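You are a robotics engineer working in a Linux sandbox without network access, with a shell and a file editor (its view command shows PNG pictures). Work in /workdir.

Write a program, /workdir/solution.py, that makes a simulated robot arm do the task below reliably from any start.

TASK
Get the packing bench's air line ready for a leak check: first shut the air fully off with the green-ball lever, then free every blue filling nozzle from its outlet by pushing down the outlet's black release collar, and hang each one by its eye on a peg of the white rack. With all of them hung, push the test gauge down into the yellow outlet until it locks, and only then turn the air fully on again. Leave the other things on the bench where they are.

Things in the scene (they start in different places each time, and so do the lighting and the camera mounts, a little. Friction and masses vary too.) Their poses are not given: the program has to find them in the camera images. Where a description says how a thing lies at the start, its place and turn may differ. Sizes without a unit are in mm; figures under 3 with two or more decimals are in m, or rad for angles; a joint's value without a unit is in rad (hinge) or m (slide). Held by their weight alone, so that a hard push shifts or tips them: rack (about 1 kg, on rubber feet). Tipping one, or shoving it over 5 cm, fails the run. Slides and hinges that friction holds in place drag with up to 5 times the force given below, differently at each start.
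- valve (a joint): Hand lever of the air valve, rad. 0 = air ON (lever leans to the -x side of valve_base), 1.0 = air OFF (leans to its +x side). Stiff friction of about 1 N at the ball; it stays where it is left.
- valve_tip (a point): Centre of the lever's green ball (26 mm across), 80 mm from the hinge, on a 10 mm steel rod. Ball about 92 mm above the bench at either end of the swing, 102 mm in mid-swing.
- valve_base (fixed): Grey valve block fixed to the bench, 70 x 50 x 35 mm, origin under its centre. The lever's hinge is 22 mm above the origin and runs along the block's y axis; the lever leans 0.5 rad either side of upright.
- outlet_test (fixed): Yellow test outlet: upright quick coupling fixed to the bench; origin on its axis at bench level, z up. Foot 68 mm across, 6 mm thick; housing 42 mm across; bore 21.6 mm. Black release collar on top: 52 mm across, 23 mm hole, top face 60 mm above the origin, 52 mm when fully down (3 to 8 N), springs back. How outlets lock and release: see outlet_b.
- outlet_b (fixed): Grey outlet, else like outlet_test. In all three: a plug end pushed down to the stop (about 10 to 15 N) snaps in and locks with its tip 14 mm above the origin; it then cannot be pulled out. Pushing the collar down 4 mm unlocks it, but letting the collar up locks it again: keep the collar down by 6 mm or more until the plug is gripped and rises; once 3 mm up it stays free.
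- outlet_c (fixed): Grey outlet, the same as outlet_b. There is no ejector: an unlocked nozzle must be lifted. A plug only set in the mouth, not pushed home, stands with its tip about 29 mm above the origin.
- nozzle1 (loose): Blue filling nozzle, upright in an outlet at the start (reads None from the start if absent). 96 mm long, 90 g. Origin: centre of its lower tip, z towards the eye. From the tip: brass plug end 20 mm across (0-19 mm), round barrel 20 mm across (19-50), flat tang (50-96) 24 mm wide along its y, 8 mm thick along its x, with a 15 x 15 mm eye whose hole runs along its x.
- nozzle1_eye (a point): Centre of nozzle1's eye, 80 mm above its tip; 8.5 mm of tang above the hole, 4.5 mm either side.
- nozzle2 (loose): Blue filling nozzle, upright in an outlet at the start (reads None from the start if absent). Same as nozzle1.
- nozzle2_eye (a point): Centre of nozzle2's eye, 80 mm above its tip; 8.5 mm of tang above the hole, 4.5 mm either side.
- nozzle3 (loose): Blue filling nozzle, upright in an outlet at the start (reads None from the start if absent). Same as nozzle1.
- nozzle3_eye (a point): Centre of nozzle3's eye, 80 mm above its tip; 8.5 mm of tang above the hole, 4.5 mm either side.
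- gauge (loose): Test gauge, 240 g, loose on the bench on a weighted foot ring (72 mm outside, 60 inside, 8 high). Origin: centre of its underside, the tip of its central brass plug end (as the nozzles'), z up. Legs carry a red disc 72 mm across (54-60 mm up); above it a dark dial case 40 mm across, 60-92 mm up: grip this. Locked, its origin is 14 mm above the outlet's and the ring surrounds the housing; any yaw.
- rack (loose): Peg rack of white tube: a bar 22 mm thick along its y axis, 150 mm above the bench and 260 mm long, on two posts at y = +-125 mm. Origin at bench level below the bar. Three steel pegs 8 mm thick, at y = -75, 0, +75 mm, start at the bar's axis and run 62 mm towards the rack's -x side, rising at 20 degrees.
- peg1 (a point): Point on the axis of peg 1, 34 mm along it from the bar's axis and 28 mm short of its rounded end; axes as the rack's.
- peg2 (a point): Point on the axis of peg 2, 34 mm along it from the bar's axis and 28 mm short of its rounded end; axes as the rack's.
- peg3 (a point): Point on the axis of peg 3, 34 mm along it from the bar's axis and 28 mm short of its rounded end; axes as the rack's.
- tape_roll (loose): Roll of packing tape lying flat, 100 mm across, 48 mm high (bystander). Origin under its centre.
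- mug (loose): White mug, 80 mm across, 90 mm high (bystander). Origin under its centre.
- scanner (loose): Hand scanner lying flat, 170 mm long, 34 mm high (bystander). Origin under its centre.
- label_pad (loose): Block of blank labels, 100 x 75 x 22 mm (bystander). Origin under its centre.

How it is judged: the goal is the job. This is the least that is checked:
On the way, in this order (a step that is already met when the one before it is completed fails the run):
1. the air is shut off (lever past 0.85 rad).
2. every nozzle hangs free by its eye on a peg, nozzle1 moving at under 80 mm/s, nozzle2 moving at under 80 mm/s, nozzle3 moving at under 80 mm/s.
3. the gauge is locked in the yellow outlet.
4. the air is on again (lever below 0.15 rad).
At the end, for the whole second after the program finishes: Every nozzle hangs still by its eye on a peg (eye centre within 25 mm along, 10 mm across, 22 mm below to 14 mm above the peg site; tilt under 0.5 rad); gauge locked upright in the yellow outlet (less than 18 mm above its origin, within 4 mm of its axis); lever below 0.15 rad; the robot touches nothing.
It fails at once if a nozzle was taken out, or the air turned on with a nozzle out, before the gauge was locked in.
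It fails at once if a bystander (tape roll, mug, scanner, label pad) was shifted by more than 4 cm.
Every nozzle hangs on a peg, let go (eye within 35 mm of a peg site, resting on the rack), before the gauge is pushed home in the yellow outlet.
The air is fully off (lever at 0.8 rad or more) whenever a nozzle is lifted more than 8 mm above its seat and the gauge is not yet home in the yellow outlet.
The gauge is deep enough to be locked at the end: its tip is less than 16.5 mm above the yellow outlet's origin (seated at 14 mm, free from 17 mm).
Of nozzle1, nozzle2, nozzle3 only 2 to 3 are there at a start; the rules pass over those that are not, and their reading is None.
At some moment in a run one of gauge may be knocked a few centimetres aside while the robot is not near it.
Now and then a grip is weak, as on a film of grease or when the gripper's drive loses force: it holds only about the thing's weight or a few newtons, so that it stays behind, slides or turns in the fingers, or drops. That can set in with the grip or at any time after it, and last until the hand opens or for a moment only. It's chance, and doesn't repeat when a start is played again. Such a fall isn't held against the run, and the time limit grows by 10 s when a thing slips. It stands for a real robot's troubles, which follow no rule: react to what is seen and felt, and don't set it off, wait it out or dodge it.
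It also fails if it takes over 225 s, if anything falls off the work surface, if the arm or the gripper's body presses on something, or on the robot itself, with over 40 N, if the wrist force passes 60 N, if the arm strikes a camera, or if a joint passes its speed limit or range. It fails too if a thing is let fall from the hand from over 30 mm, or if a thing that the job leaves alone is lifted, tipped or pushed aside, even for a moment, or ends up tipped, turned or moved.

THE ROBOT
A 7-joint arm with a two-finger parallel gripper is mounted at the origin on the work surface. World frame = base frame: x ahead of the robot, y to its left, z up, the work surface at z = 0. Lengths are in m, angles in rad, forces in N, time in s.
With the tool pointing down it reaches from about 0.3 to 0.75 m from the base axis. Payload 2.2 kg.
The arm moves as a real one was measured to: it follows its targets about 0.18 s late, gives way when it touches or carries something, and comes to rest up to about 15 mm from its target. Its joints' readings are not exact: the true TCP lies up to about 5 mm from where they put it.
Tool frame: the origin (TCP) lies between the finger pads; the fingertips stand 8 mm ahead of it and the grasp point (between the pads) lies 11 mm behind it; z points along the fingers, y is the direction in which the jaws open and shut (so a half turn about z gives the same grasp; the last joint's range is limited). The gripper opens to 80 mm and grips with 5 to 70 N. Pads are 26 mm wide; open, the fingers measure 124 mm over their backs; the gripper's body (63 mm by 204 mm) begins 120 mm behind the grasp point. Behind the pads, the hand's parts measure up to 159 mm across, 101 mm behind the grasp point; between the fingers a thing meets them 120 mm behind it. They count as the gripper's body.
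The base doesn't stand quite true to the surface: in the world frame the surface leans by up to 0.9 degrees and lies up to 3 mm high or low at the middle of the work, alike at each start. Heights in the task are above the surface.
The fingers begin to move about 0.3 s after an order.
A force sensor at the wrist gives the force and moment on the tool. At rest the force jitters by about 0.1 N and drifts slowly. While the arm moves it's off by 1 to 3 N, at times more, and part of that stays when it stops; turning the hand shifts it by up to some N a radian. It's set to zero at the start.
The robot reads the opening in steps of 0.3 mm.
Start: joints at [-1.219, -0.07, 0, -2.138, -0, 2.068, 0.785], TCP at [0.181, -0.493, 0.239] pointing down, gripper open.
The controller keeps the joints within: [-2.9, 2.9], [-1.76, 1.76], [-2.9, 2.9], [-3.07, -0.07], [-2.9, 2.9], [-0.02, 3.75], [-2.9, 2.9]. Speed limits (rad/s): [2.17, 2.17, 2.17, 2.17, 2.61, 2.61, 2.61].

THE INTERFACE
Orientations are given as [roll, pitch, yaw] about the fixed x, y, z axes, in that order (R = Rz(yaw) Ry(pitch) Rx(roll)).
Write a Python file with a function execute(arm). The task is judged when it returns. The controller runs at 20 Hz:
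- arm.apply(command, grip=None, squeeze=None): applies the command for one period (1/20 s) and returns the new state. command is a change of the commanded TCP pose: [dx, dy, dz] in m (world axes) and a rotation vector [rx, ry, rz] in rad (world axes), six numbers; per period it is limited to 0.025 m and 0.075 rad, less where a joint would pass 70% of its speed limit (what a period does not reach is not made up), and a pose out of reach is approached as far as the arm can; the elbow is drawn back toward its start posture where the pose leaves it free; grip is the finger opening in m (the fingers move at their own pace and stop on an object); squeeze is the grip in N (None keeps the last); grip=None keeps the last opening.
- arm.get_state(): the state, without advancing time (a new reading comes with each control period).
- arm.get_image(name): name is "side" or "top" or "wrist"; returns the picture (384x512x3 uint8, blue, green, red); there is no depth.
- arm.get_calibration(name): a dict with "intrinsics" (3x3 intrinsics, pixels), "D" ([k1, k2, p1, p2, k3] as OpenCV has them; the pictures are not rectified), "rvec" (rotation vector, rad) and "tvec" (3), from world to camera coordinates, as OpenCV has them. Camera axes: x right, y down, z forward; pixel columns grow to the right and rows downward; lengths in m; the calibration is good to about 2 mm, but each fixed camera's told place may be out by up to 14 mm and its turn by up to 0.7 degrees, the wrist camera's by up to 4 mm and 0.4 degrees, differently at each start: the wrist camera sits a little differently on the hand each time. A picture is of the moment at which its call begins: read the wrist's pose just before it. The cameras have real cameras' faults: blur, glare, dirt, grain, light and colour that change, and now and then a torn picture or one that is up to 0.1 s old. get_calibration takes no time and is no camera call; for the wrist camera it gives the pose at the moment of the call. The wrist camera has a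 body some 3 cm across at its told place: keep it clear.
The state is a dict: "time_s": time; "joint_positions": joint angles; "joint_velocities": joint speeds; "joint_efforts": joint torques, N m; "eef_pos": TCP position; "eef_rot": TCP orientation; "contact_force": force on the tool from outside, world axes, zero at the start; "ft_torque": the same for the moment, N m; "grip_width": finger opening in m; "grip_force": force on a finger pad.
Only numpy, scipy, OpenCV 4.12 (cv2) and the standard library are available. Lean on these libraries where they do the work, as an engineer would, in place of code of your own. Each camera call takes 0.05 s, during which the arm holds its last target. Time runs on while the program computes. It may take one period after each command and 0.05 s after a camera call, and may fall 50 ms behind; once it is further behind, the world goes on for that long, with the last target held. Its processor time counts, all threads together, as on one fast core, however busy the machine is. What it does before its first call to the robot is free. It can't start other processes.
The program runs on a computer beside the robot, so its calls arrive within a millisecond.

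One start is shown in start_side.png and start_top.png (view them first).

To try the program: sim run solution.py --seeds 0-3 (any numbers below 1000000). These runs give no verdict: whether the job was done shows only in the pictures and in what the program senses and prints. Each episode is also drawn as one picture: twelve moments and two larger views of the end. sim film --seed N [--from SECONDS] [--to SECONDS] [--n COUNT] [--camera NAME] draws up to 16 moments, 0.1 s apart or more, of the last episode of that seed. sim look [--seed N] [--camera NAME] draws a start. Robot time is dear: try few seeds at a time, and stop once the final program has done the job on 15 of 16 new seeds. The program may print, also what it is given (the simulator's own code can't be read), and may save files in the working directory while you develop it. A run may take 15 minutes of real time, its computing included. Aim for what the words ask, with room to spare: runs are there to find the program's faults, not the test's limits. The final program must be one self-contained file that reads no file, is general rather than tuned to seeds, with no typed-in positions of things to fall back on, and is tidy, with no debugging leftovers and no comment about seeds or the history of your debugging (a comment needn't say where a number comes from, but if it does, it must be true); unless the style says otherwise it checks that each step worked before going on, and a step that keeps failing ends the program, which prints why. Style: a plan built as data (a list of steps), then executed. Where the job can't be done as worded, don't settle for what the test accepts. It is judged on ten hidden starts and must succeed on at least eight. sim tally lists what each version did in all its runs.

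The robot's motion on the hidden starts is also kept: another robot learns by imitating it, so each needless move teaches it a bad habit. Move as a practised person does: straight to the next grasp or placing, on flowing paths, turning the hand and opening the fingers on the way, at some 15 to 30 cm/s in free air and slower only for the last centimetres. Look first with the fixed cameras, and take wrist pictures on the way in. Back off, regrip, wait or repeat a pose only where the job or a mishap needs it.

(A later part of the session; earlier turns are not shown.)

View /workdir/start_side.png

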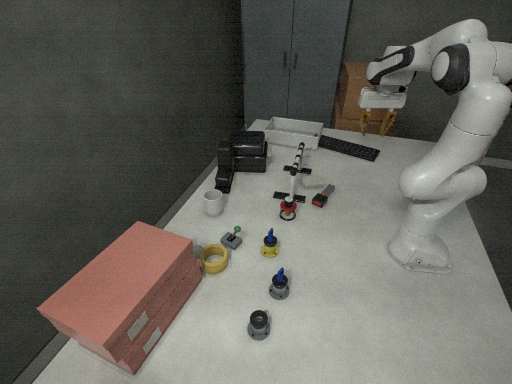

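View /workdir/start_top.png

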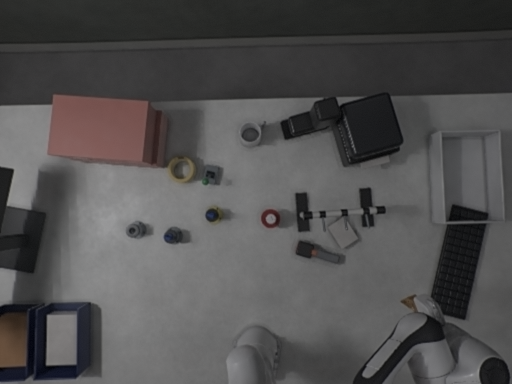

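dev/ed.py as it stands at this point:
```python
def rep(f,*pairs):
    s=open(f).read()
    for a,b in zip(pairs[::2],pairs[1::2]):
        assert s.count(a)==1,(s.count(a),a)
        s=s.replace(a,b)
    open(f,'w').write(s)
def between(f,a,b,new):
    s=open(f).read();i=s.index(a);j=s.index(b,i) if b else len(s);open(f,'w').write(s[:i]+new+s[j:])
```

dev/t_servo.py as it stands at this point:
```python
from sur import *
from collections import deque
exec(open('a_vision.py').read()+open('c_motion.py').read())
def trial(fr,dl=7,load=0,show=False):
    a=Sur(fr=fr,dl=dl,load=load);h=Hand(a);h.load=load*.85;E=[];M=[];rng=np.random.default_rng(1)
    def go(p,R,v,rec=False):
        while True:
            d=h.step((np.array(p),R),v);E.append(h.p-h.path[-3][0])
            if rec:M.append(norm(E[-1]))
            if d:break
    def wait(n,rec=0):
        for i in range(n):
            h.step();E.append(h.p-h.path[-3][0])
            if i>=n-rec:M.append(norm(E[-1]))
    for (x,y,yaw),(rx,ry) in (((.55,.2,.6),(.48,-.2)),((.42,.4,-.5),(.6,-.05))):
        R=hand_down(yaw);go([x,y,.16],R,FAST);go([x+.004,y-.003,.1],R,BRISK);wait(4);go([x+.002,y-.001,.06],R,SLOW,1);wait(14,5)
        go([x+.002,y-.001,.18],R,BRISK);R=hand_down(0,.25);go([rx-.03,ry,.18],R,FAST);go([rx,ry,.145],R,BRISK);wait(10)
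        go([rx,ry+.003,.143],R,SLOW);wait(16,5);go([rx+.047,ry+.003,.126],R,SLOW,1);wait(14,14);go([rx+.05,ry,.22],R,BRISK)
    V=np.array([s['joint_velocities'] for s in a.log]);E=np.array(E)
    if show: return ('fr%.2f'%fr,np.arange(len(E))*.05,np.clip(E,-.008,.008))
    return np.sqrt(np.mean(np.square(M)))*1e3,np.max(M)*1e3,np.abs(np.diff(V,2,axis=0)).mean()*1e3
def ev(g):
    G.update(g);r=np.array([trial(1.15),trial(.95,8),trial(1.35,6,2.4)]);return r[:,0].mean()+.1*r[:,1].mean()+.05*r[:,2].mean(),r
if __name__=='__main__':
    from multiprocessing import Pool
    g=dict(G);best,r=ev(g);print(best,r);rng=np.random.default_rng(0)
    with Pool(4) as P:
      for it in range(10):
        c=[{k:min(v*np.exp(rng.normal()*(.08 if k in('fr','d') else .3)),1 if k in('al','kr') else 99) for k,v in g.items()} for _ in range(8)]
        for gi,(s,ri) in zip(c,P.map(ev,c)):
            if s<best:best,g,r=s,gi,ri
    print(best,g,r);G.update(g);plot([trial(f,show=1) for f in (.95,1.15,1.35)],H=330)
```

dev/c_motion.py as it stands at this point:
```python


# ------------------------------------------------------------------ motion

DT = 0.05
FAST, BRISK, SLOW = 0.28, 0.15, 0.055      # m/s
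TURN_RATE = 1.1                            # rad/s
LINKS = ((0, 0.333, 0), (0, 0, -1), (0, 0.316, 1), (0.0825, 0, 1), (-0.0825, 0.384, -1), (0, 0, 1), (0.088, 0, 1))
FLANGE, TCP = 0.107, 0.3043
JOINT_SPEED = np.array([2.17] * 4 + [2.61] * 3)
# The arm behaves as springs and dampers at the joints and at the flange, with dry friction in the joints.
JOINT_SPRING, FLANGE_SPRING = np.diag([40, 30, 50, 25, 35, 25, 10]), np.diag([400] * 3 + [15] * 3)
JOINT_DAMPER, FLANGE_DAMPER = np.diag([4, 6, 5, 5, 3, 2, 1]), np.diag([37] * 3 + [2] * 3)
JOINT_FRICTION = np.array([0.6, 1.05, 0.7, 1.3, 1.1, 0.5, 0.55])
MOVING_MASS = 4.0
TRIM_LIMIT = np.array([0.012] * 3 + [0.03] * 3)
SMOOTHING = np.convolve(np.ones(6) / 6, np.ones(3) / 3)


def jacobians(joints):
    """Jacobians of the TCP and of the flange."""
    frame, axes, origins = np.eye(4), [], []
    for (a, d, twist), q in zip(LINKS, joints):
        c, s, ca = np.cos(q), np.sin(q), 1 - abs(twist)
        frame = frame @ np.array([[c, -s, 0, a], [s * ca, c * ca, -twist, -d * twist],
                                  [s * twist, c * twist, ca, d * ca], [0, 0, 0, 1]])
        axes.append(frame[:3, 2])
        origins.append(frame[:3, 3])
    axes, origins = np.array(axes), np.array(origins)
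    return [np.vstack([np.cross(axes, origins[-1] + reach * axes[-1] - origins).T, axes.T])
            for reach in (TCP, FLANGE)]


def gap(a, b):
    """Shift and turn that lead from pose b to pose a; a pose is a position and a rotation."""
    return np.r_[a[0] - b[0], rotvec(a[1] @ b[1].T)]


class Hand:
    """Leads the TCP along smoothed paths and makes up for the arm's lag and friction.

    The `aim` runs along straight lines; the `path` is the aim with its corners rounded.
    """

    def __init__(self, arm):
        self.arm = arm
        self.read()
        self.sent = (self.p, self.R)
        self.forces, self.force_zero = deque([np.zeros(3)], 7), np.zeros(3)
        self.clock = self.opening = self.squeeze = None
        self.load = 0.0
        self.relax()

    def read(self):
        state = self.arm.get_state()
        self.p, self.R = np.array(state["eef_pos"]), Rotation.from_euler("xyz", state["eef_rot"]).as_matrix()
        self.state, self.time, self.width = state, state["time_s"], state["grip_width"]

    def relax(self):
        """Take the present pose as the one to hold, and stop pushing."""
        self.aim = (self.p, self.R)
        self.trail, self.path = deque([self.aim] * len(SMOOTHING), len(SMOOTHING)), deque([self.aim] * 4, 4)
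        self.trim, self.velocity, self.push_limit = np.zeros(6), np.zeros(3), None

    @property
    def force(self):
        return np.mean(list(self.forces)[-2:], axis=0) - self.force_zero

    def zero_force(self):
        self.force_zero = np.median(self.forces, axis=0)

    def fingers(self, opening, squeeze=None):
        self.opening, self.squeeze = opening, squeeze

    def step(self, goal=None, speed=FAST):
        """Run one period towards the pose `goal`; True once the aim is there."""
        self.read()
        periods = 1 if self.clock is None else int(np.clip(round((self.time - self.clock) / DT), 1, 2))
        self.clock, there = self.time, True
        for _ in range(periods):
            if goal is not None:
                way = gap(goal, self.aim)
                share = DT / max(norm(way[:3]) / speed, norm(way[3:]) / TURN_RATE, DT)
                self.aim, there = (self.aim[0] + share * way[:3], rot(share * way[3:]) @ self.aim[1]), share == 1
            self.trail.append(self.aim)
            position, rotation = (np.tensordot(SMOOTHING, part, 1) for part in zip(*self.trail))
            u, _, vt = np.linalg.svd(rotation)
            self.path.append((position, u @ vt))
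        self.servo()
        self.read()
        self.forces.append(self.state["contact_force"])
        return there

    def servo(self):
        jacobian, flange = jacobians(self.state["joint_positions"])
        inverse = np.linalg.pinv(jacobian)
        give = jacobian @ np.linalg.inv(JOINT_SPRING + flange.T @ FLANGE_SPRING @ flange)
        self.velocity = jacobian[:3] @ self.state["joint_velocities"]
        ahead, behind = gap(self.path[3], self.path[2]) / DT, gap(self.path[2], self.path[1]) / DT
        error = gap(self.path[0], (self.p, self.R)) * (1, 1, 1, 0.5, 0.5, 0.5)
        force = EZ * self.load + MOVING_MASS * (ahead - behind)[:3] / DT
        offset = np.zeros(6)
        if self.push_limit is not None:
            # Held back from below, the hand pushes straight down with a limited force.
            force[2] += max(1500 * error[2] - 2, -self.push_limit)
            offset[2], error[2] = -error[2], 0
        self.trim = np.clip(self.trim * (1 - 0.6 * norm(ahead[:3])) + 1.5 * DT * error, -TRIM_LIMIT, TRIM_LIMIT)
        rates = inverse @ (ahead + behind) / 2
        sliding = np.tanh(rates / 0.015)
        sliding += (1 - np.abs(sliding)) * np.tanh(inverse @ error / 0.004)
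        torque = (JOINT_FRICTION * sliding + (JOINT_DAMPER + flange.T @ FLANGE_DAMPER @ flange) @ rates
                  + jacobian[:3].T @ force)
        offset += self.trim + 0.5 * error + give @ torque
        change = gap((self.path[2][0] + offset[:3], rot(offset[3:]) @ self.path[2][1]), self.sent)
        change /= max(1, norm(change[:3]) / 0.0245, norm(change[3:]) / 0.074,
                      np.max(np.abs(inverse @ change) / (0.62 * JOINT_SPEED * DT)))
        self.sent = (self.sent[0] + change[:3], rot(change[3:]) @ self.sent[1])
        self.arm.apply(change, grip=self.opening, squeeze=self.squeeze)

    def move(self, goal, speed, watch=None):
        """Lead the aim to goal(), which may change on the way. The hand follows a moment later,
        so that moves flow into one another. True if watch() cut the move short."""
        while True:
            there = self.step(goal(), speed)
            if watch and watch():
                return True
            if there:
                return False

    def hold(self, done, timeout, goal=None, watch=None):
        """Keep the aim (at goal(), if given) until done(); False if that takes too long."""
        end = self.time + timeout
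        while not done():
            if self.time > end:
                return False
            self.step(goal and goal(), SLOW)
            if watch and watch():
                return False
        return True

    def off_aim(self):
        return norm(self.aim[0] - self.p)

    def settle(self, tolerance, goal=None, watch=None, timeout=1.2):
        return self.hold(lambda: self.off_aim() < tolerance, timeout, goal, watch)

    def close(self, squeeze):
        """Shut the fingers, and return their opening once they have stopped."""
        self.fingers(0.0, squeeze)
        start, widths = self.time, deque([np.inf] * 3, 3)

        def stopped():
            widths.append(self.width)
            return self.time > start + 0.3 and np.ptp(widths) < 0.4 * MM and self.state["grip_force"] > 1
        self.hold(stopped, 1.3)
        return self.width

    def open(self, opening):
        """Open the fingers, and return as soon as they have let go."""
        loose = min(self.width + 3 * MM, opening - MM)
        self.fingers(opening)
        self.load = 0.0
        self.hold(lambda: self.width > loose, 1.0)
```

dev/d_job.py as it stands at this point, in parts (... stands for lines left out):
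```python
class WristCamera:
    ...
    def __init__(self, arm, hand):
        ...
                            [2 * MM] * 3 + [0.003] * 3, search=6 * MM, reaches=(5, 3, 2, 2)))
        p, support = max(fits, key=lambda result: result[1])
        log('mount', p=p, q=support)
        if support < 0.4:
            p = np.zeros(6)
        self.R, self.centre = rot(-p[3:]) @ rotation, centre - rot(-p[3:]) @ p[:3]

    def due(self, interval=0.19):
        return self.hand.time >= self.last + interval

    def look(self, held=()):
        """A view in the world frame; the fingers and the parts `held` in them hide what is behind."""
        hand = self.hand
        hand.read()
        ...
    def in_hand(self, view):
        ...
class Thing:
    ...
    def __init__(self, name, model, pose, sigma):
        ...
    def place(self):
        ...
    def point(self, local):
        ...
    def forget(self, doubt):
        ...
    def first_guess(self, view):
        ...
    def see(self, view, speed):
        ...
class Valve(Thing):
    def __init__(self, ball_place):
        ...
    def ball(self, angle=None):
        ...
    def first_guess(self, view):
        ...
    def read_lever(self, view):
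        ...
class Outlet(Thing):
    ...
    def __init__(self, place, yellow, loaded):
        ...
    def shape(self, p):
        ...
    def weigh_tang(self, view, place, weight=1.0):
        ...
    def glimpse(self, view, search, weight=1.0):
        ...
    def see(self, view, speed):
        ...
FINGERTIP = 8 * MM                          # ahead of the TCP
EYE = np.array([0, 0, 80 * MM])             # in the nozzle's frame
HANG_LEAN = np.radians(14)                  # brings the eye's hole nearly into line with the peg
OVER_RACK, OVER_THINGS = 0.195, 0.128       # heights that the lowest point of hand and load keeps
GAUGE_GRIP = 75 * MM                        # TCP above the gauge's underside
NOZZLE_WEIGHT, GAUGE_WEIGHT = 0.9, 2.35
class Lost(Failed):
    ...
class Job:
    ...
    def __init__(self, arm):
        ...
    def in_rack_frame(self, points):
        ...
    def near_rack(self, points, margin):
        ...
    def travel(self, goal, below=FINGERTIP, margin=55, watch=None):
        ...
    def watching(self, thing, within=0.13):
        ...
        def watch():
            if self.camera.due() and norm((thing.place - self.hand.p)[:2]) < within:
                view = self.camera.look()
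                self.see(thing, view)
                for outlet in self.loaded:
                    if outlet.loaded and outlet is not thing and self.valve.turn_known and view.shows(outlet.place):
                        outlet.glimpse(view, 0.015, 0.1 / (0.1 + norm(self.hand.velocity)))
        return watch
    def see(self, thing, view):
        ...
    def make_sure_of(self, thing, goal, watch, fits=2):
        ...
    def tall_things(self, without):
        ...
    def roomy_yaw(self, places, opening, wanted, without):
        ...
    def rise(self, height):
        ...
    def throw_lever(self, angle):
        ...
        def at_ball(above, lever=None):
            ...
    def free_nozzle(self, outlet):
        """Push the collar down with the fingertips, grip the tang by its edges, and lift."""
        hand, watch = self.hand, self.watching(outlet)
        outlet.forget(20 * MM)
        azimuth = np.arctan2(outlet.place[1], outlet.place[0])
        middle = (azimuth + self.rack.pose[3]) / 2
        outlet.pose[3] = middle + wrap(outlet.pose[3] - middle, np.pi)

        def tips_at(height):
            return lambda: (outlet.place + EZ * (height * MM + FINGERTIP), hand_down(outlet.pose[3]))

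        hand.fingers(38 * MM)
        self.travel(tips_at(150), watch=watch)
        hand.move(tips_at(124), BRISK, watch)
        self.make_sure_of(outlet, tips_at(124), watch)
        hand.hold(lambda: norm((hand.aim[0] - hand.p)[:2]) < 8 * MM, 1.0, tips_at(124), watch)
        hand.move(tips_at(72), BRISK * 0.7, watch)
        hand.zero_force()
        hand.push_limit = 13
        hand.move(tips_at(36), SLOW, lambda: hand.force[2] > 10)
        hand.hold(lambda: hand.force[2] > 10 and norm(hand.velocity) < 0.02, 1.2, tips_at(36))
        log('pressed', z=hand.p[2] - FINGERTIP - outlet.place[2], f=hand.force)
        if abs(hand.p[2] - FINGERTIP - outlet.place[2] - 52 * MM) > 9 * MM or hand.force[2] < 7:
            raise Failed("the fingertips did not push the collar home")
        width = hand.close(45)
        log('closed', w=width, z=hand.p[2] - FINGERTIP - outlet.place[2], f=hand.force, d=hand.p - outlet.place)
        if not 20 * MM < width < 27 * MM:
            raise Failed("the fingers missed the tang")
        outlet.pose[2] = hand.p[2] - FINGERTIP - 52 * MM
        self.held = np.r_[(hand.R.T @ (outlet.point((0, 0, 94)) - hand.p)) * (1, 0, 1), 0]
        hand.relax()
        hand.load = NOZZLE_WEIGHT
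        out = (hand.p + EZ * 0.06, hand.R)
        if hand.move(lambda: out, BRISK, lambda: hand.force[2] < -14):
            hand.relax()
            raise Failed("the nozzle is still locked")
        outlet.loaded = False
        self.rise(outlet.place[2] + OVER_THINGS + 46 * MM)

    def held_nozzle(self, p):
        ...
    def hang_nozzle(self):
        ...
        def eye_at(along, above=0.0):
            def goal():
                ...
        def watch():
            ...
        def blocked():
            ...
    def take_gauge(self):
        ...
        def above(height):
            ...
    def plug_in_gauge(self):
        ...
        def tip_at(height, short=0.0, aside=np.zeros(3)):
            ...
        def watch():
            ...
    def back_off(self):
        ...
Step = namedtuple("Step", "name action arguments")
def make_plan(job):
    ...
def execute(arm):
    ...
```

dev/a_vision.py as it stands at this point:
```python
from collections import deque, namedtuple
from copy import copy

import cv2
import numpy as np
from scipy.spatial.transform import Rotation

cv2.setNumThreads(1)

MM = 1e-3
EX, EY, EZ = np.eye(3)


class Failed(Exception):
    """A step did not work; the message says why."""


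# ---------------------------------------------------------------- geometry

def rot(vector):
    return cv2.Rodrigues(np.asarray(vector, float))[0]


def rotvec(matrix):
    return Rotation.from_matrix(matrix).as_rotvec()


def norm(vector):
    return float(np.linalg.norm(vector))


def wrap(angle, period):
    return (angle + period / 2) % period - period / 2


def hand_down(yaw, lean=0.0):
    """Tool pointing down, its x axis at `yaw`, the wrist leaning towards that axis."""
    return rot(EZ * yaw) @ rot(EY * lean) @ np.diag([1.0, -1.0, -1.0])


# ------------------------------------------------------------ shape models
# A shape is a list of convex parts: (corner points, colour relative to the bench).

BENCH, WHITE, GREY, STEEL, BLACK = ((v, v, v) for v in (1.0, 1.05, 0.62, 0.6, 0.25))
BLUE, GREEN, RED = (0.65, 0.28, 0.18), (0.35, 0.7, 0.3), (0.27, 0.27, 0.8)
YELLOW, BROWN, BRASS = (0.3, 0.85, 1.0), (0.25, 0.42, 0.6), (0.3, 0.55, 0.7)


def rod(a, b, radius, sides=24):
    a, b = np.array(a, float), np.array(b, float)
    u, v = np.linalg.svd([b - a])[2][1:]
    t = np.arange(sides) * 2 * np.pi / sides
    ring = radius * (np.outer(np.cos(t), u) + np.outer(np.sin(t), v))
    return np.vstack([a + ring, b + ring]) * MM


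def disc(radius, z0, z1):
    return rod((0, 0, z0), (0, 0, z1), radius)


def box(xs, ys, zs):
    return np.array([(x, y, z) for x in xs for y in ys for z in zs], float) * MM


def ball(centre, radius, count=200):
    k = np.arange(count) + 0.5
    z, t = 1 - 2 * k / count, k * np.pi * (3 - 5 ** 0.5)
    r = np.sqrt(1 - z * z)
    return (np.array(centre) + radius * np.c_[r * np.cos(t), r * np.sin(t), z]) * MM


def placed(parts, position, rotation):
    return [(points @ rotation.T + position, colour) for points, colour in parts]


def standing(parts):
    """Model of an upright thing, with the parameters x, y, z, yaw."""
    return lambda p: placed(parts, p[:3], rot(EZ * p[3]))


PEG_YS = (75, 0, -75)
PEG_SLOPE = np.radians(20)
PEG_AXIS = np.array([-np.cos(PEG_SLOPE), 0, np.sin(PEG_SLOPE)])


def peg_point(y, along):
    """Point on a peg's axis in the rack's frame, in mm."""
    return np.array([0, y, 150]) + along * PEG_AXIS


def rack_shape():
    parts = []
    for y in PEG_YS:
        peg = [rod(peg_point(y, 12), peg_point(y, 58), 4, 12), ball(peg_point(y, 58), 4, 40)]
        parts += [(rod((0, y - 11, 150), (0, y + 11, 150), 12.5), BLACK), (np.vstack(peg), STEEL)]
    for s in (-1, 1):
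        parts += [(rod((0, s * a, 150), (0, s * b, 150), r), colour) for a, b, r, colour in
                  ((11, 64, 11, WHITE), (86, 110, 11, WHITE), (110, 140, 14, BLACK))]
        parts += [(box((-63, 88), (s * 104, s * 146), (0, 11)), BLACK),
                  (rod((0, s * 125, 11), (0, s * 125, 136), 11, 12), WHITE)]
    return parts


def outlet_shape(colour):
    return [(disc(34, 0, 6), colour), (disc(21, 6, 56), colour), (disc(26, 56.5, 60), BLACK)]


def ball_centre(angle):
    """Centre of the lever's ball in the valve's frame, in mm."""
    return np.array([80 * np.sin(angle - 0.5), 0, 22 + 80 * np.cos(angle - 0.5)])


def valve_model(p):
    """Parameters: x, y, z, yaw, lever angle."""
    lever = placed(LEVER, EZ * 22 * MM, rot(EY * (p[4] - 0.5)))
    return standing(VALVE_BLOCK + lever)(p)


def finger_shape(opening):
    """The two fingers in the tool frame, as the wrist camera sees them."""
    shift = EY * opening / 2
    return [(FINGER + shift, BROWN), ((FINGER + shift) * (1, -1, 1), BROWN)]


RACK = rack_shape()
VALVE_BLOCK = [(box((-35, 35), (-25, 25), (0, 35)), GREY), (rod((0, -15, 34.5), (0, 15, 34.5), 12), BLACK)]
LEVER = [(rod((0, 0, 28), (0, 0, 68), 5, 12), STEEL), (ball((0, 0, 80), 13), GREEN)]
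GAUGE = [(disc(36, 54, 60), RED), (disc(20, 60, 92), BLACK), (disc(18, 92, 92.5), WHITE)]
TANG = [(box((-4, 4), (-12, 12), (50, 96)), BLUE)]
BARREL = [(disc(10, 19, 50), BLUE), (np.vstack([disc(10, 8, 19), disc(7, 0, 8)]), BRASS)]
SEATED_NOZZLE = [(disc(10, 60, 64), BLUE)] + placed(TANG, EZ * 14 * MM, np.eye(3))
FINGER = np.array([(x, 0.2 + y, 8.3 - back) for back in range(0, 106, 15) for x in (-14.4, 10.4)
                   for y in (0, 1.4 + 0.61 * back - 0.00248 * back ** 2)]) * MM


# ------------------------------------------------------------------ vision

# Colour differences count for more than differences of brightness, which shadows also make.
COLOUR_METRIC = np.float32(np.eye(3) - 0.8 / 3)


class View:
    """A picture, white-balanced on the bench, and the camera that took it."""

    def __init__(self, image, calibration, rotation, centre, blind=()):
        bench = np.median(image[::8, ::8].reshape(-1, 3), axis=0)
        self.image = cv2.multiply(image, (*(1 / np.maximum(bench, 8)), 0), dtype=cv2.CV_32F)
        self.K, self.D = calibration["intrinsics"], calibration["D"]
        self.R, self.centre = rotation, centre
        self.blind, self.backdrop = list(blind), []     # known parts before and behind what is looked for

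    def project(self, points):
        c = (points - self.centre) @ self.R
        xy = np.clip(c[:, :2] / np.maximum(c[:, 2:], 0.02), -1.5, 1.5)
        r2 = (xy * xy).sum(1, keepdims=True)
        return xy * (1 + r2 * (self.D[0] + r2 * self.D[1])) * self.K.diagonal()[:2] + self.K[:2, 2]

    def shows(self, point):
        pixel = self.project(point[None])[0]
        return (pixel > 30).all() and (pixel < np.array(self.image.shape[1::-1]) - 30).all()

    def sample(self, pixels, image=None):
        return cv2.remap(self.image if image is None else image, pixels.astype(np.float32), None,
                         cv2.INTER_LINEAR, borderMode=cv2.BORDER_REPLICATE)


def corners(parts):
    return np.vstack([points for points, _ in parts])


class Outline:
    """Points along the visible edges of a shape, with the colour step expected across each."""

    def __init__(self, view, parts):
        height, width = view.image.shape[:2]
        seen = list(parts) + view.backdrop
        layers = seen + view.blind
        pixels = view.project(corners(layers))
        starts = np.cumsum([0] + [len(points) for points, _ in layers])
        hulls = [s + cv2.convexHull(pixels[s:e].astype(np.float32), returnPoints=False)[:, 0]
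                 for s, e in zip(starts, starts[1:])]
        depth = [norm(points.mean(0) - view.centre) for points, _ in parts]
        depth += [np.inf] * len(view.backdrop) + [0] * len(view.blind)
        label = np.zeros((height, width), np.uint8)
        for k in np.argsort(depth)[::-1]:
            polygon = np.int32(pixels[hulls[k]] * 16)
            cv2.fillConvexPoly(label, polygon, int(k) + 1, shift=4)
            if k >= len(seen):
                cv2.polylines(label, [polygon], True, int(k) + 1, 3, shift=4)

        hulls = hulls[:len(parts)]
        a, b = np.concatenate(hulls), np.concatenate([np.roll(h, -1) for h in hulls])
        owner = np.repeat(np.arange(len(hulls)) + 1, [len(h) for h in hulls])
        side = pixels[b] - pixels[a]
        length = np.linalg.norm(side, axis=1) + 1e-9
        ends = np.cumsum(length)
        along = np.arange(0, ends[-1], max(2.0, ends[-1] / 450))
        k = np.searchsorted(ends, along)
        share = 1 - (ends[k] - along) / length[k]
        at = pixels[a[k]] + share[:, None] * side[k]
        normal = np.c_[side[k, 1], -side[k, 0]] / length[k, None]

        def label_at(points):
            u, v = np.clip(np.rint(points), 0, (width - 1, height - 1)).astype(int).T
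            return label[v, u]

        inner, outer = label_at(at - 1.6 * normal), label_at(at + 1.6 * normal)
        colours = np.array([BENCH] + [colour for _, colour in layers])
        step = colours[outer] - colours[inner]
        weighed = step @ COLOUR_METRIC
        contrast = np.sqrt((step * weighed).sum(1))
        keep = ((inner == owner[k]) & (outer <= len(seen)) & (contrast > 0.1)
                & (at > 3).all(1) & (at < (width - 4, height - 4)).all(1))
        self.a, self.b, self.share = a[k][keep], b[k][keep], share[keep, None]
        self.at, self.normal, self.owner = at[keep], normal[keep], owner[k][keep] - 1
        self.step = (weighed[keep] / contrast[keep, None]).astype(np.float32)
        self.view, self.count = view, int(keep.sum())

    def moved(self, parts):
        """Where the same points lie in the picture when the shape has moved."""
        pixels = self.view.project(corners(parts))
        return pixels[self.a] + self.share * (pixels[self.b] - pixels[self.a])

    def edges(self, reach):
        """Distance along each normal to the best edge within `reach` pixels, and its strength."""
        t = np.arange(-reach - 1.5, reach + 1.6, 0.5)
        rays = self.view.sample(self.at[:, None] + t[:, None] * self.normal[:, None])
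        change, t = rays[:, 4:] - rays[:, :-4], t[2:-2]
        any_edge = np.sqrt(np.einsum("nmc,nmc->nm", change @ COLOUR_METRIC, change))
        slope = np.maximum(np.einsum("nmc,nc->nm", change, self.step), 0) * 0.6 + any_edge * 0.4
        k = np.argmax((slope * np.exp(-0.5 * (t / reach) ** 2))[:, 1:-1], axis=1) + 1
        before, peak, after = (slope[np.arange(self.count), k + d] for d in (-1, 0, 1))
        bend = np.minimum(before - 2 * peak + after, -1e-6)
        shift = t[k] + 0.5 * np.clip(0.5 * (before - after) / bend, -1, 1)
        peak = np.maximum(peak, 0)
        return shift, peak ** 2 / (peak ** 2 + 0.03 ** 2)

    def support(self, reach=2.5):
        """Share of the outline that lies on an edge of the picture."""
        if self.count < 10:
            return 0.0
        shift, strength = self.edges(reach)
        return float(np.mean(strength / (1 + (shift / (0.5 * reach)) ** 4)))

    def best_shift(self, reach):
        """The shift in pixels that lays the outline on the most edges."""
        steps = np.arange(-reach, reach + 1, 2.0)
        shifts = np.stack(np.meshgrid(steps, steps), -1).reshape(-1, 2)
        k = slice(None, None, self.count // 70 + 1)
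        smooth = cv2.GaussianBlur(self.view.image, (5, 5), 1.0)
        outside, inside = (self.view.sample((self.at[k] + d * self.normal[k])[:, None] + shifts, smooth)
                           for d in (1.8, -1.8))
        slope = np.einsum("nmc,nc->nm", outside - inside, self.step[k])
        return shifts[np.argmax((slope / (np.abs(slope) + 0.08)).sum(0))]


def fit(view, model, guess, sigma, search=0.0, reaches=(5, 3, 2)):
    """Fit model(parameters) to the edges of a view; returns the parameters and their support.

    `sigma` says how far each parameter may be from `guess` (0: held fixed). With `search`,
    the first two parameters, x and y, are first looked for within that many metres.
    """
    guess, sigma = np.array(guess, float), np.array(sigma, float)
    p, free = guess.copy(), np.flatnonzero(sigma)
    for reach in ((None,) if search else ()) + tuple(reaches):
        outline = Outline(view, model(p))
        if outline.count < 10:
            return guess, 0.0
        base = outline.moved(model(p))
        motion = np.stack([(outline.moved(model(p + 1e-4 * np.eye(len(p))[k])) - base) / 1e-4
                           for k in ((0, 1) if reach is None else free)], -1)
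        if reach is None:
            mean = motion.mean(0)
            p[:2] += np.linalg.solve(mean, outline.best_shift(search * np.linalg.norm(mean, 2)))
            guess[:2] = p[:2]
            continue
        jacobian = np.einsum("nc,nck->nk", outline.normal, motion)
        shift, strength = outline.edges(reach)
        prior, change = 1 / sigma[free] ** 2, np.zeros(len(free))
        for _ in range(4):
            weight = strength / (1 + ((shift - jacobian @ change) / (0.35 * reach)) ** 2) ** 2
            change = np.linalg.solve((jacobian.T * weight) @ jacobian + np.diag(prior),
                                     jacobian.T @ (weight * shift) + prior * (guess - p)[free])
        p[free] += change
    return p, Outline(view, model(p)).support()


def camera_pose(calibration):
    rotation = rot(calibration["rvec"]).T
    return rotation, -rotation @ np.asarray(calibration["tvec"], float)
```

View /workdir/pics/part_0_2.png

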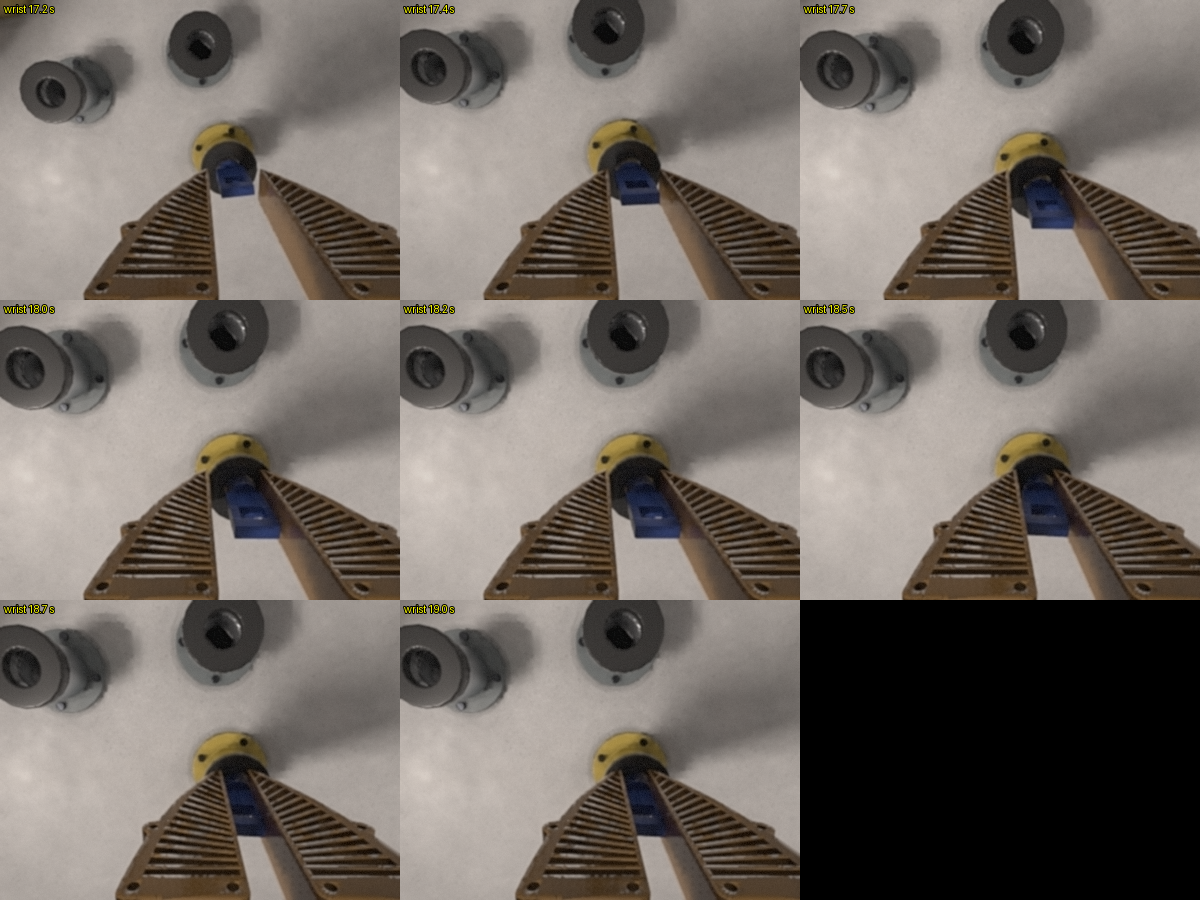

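```bash
cd /workdir/dev; python3 - <<'E'
from ed import *
between('c_motion.py',"    def servo(self):","        change = gap((self.path[2]",'''    def servo(self):
        jacobian, flange = self.jacobian, self.flange
        inverse = self.inverse
        give = jacobian @ np.linalg.inv(JOINT_SPRING + flange.T @ FLANGE_SPRING @ flange)
        ahead, behind = gap(self.path[3], self.path[2]) / DT, gap(self.path[2], self.path[1]) / DT
        lag = gap(self.path[0], (self.p, self.R))
        error = (lag + G['td'] * (gap(self.path[1], self.path[0]) / DT - self.twist)) * (1, 1, 1, 0.5, 0.5, 0.5)
        offset = np.zeros(6)
        if self.push_limit is not None and lag[2] < 0:
            # Held back from below: limit the push, and cancel the sideways force that the springs add.
            yielding = give @ jacobian[2]
            offset = -np.clip(self.force[2], 0, self.push_limit) * yielding
            offset[2] = max(1.7 * lag[2], -self.push_limit * yielding[2]) - lag[2]
            error[2] = 0
        self.trim = np.clip(self.trim * (1 - G['lk'] * norm(ahead[:3])) + G['ki'] * DT * error, -TRIM_LIMIT, TRIM_LIMIT)
        rates = inverse @ (ahead + behind) / 2
        sliding = np.tanh(rates / 0.015)
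        sliding += (1 - np.abs(sliding)) * np.tanh(inverse @ error / G['e0'])
        torque = (JOINT_FRICTION * sliding + (JOINT_DAMPER + flange.T @ FLANGE_DAMPER @ flange) @ rates * G['d']
                  + jacobian[:3].T @ (EZ * self.load + G['m'] * (ahead - behind)[:3] / DT))
        offset += self.trim + G['kp'] * error + give @ torque
''')
rep('c_motion.py',"MOVING_MASS = 4.0\n","G = dict(td=.08, lk=.6, ki=1.5, e0=.005, d=1.05, m=3., kp=.5)\n",
"""state, state["time_s"], state["grip_width"]
""","""state, state["time_s"], state["grip_width"]
""",
"""        self.read()
        periods =""","""        self.read()
        self.jacobian, self.flange = jacobians(self.state["joint_positions"])
        self.inverse, self.twist = np.linalg.pinv(self.jacobian), self.jacobian @ self.state["joint_velocities"]
        self.velocity = self.twist[:3]
        periods =""",
"norm(way[3:]) / TURN_RATE, DT)","norm(way[3:]) / TURN_RATE,\n                                 np.max(np.abs(self.inverse @ way) / (0.42 * JOINT_SPEED)), DT)",
"(0.62 * JOINT_SPEED * DT)","(0.66 * JOINT_SPEED * DT)","TURN_RATE = 1.1 ","TURN_RATE = 1.0 ","0.28, 0.15, 0.055","0.26, 0.15, 0.055")
rep('t_servo.py',"    def go(p,R,v,rec=False):\n        while True:\n","    def go(p,R,v,rec=False):\n        while True:\n            if len(E)%4==0 and not rec: a.apply(np.zeros(6))\n","h.path[-3][0])\n            if rec","h.path[1][0])\n            if rec","k in('fr','d')","k=='d'","range(10)","range(8)")
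rep('d_job.py',"""                view = self.camera.look()
                self.see(thing, view)
                for outlet in self.loaded:
                    if outlet.loaded and outlet is not thing and self.valve.turn_known and view.shows(outlet.place):
                        outlet.glimpse(view, 0.015, 0.1 / (0.1 + norm(self.hand.velocity)))
""","""                self.see(thing, self.camera.look())
""","if not 20 * MM < width < 27 * MM","if not 17 * MM < width < 27 * MM","hand.close(45)","hand.close(35)",
"    def due(self, interval=0.19):\n        return self.hand.time >= self.last + interval","    def due(self):\n        return self.hand.time >= self.last + (0.29 if norm(self.hand.velocity) > 0.2 else 0.19)")
between('a_vision.py',"    def shows(","    def sample(","")
E
export OMP_NUM_THREADS=1 OPENBLAS_NUM_THREADS=1; time python3 t_servo.py
```

View /workdir/m.png

```text
2.596409283324794 [[ 1.3892  3.3385 16.0577]
 [ 1.467   4.0686 14.9262]
 [ 1.465   2.9113 17.7393]]
2.1227384893244476 {'td': np.float64(0.05847571308993521), 'lk': np.float64(1.0397710634827906), 'ki': np.float64(1.19409661114847), 'e0': np.float64(0.0015362811045733472), 'd': np.float64(1.1633060511038975), 'm': np.float64(6.467816295352885), 'kp': np.float64(0.8340403587153228)} [[ 1.0156  2.5171 17.1682]
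 [ 1.0664  2.3189 16.4197]
 [ 0.9901  1.8695 18.9227]]

real	5m7.076s
user	17m37.434s
sys	0m0.479s
```

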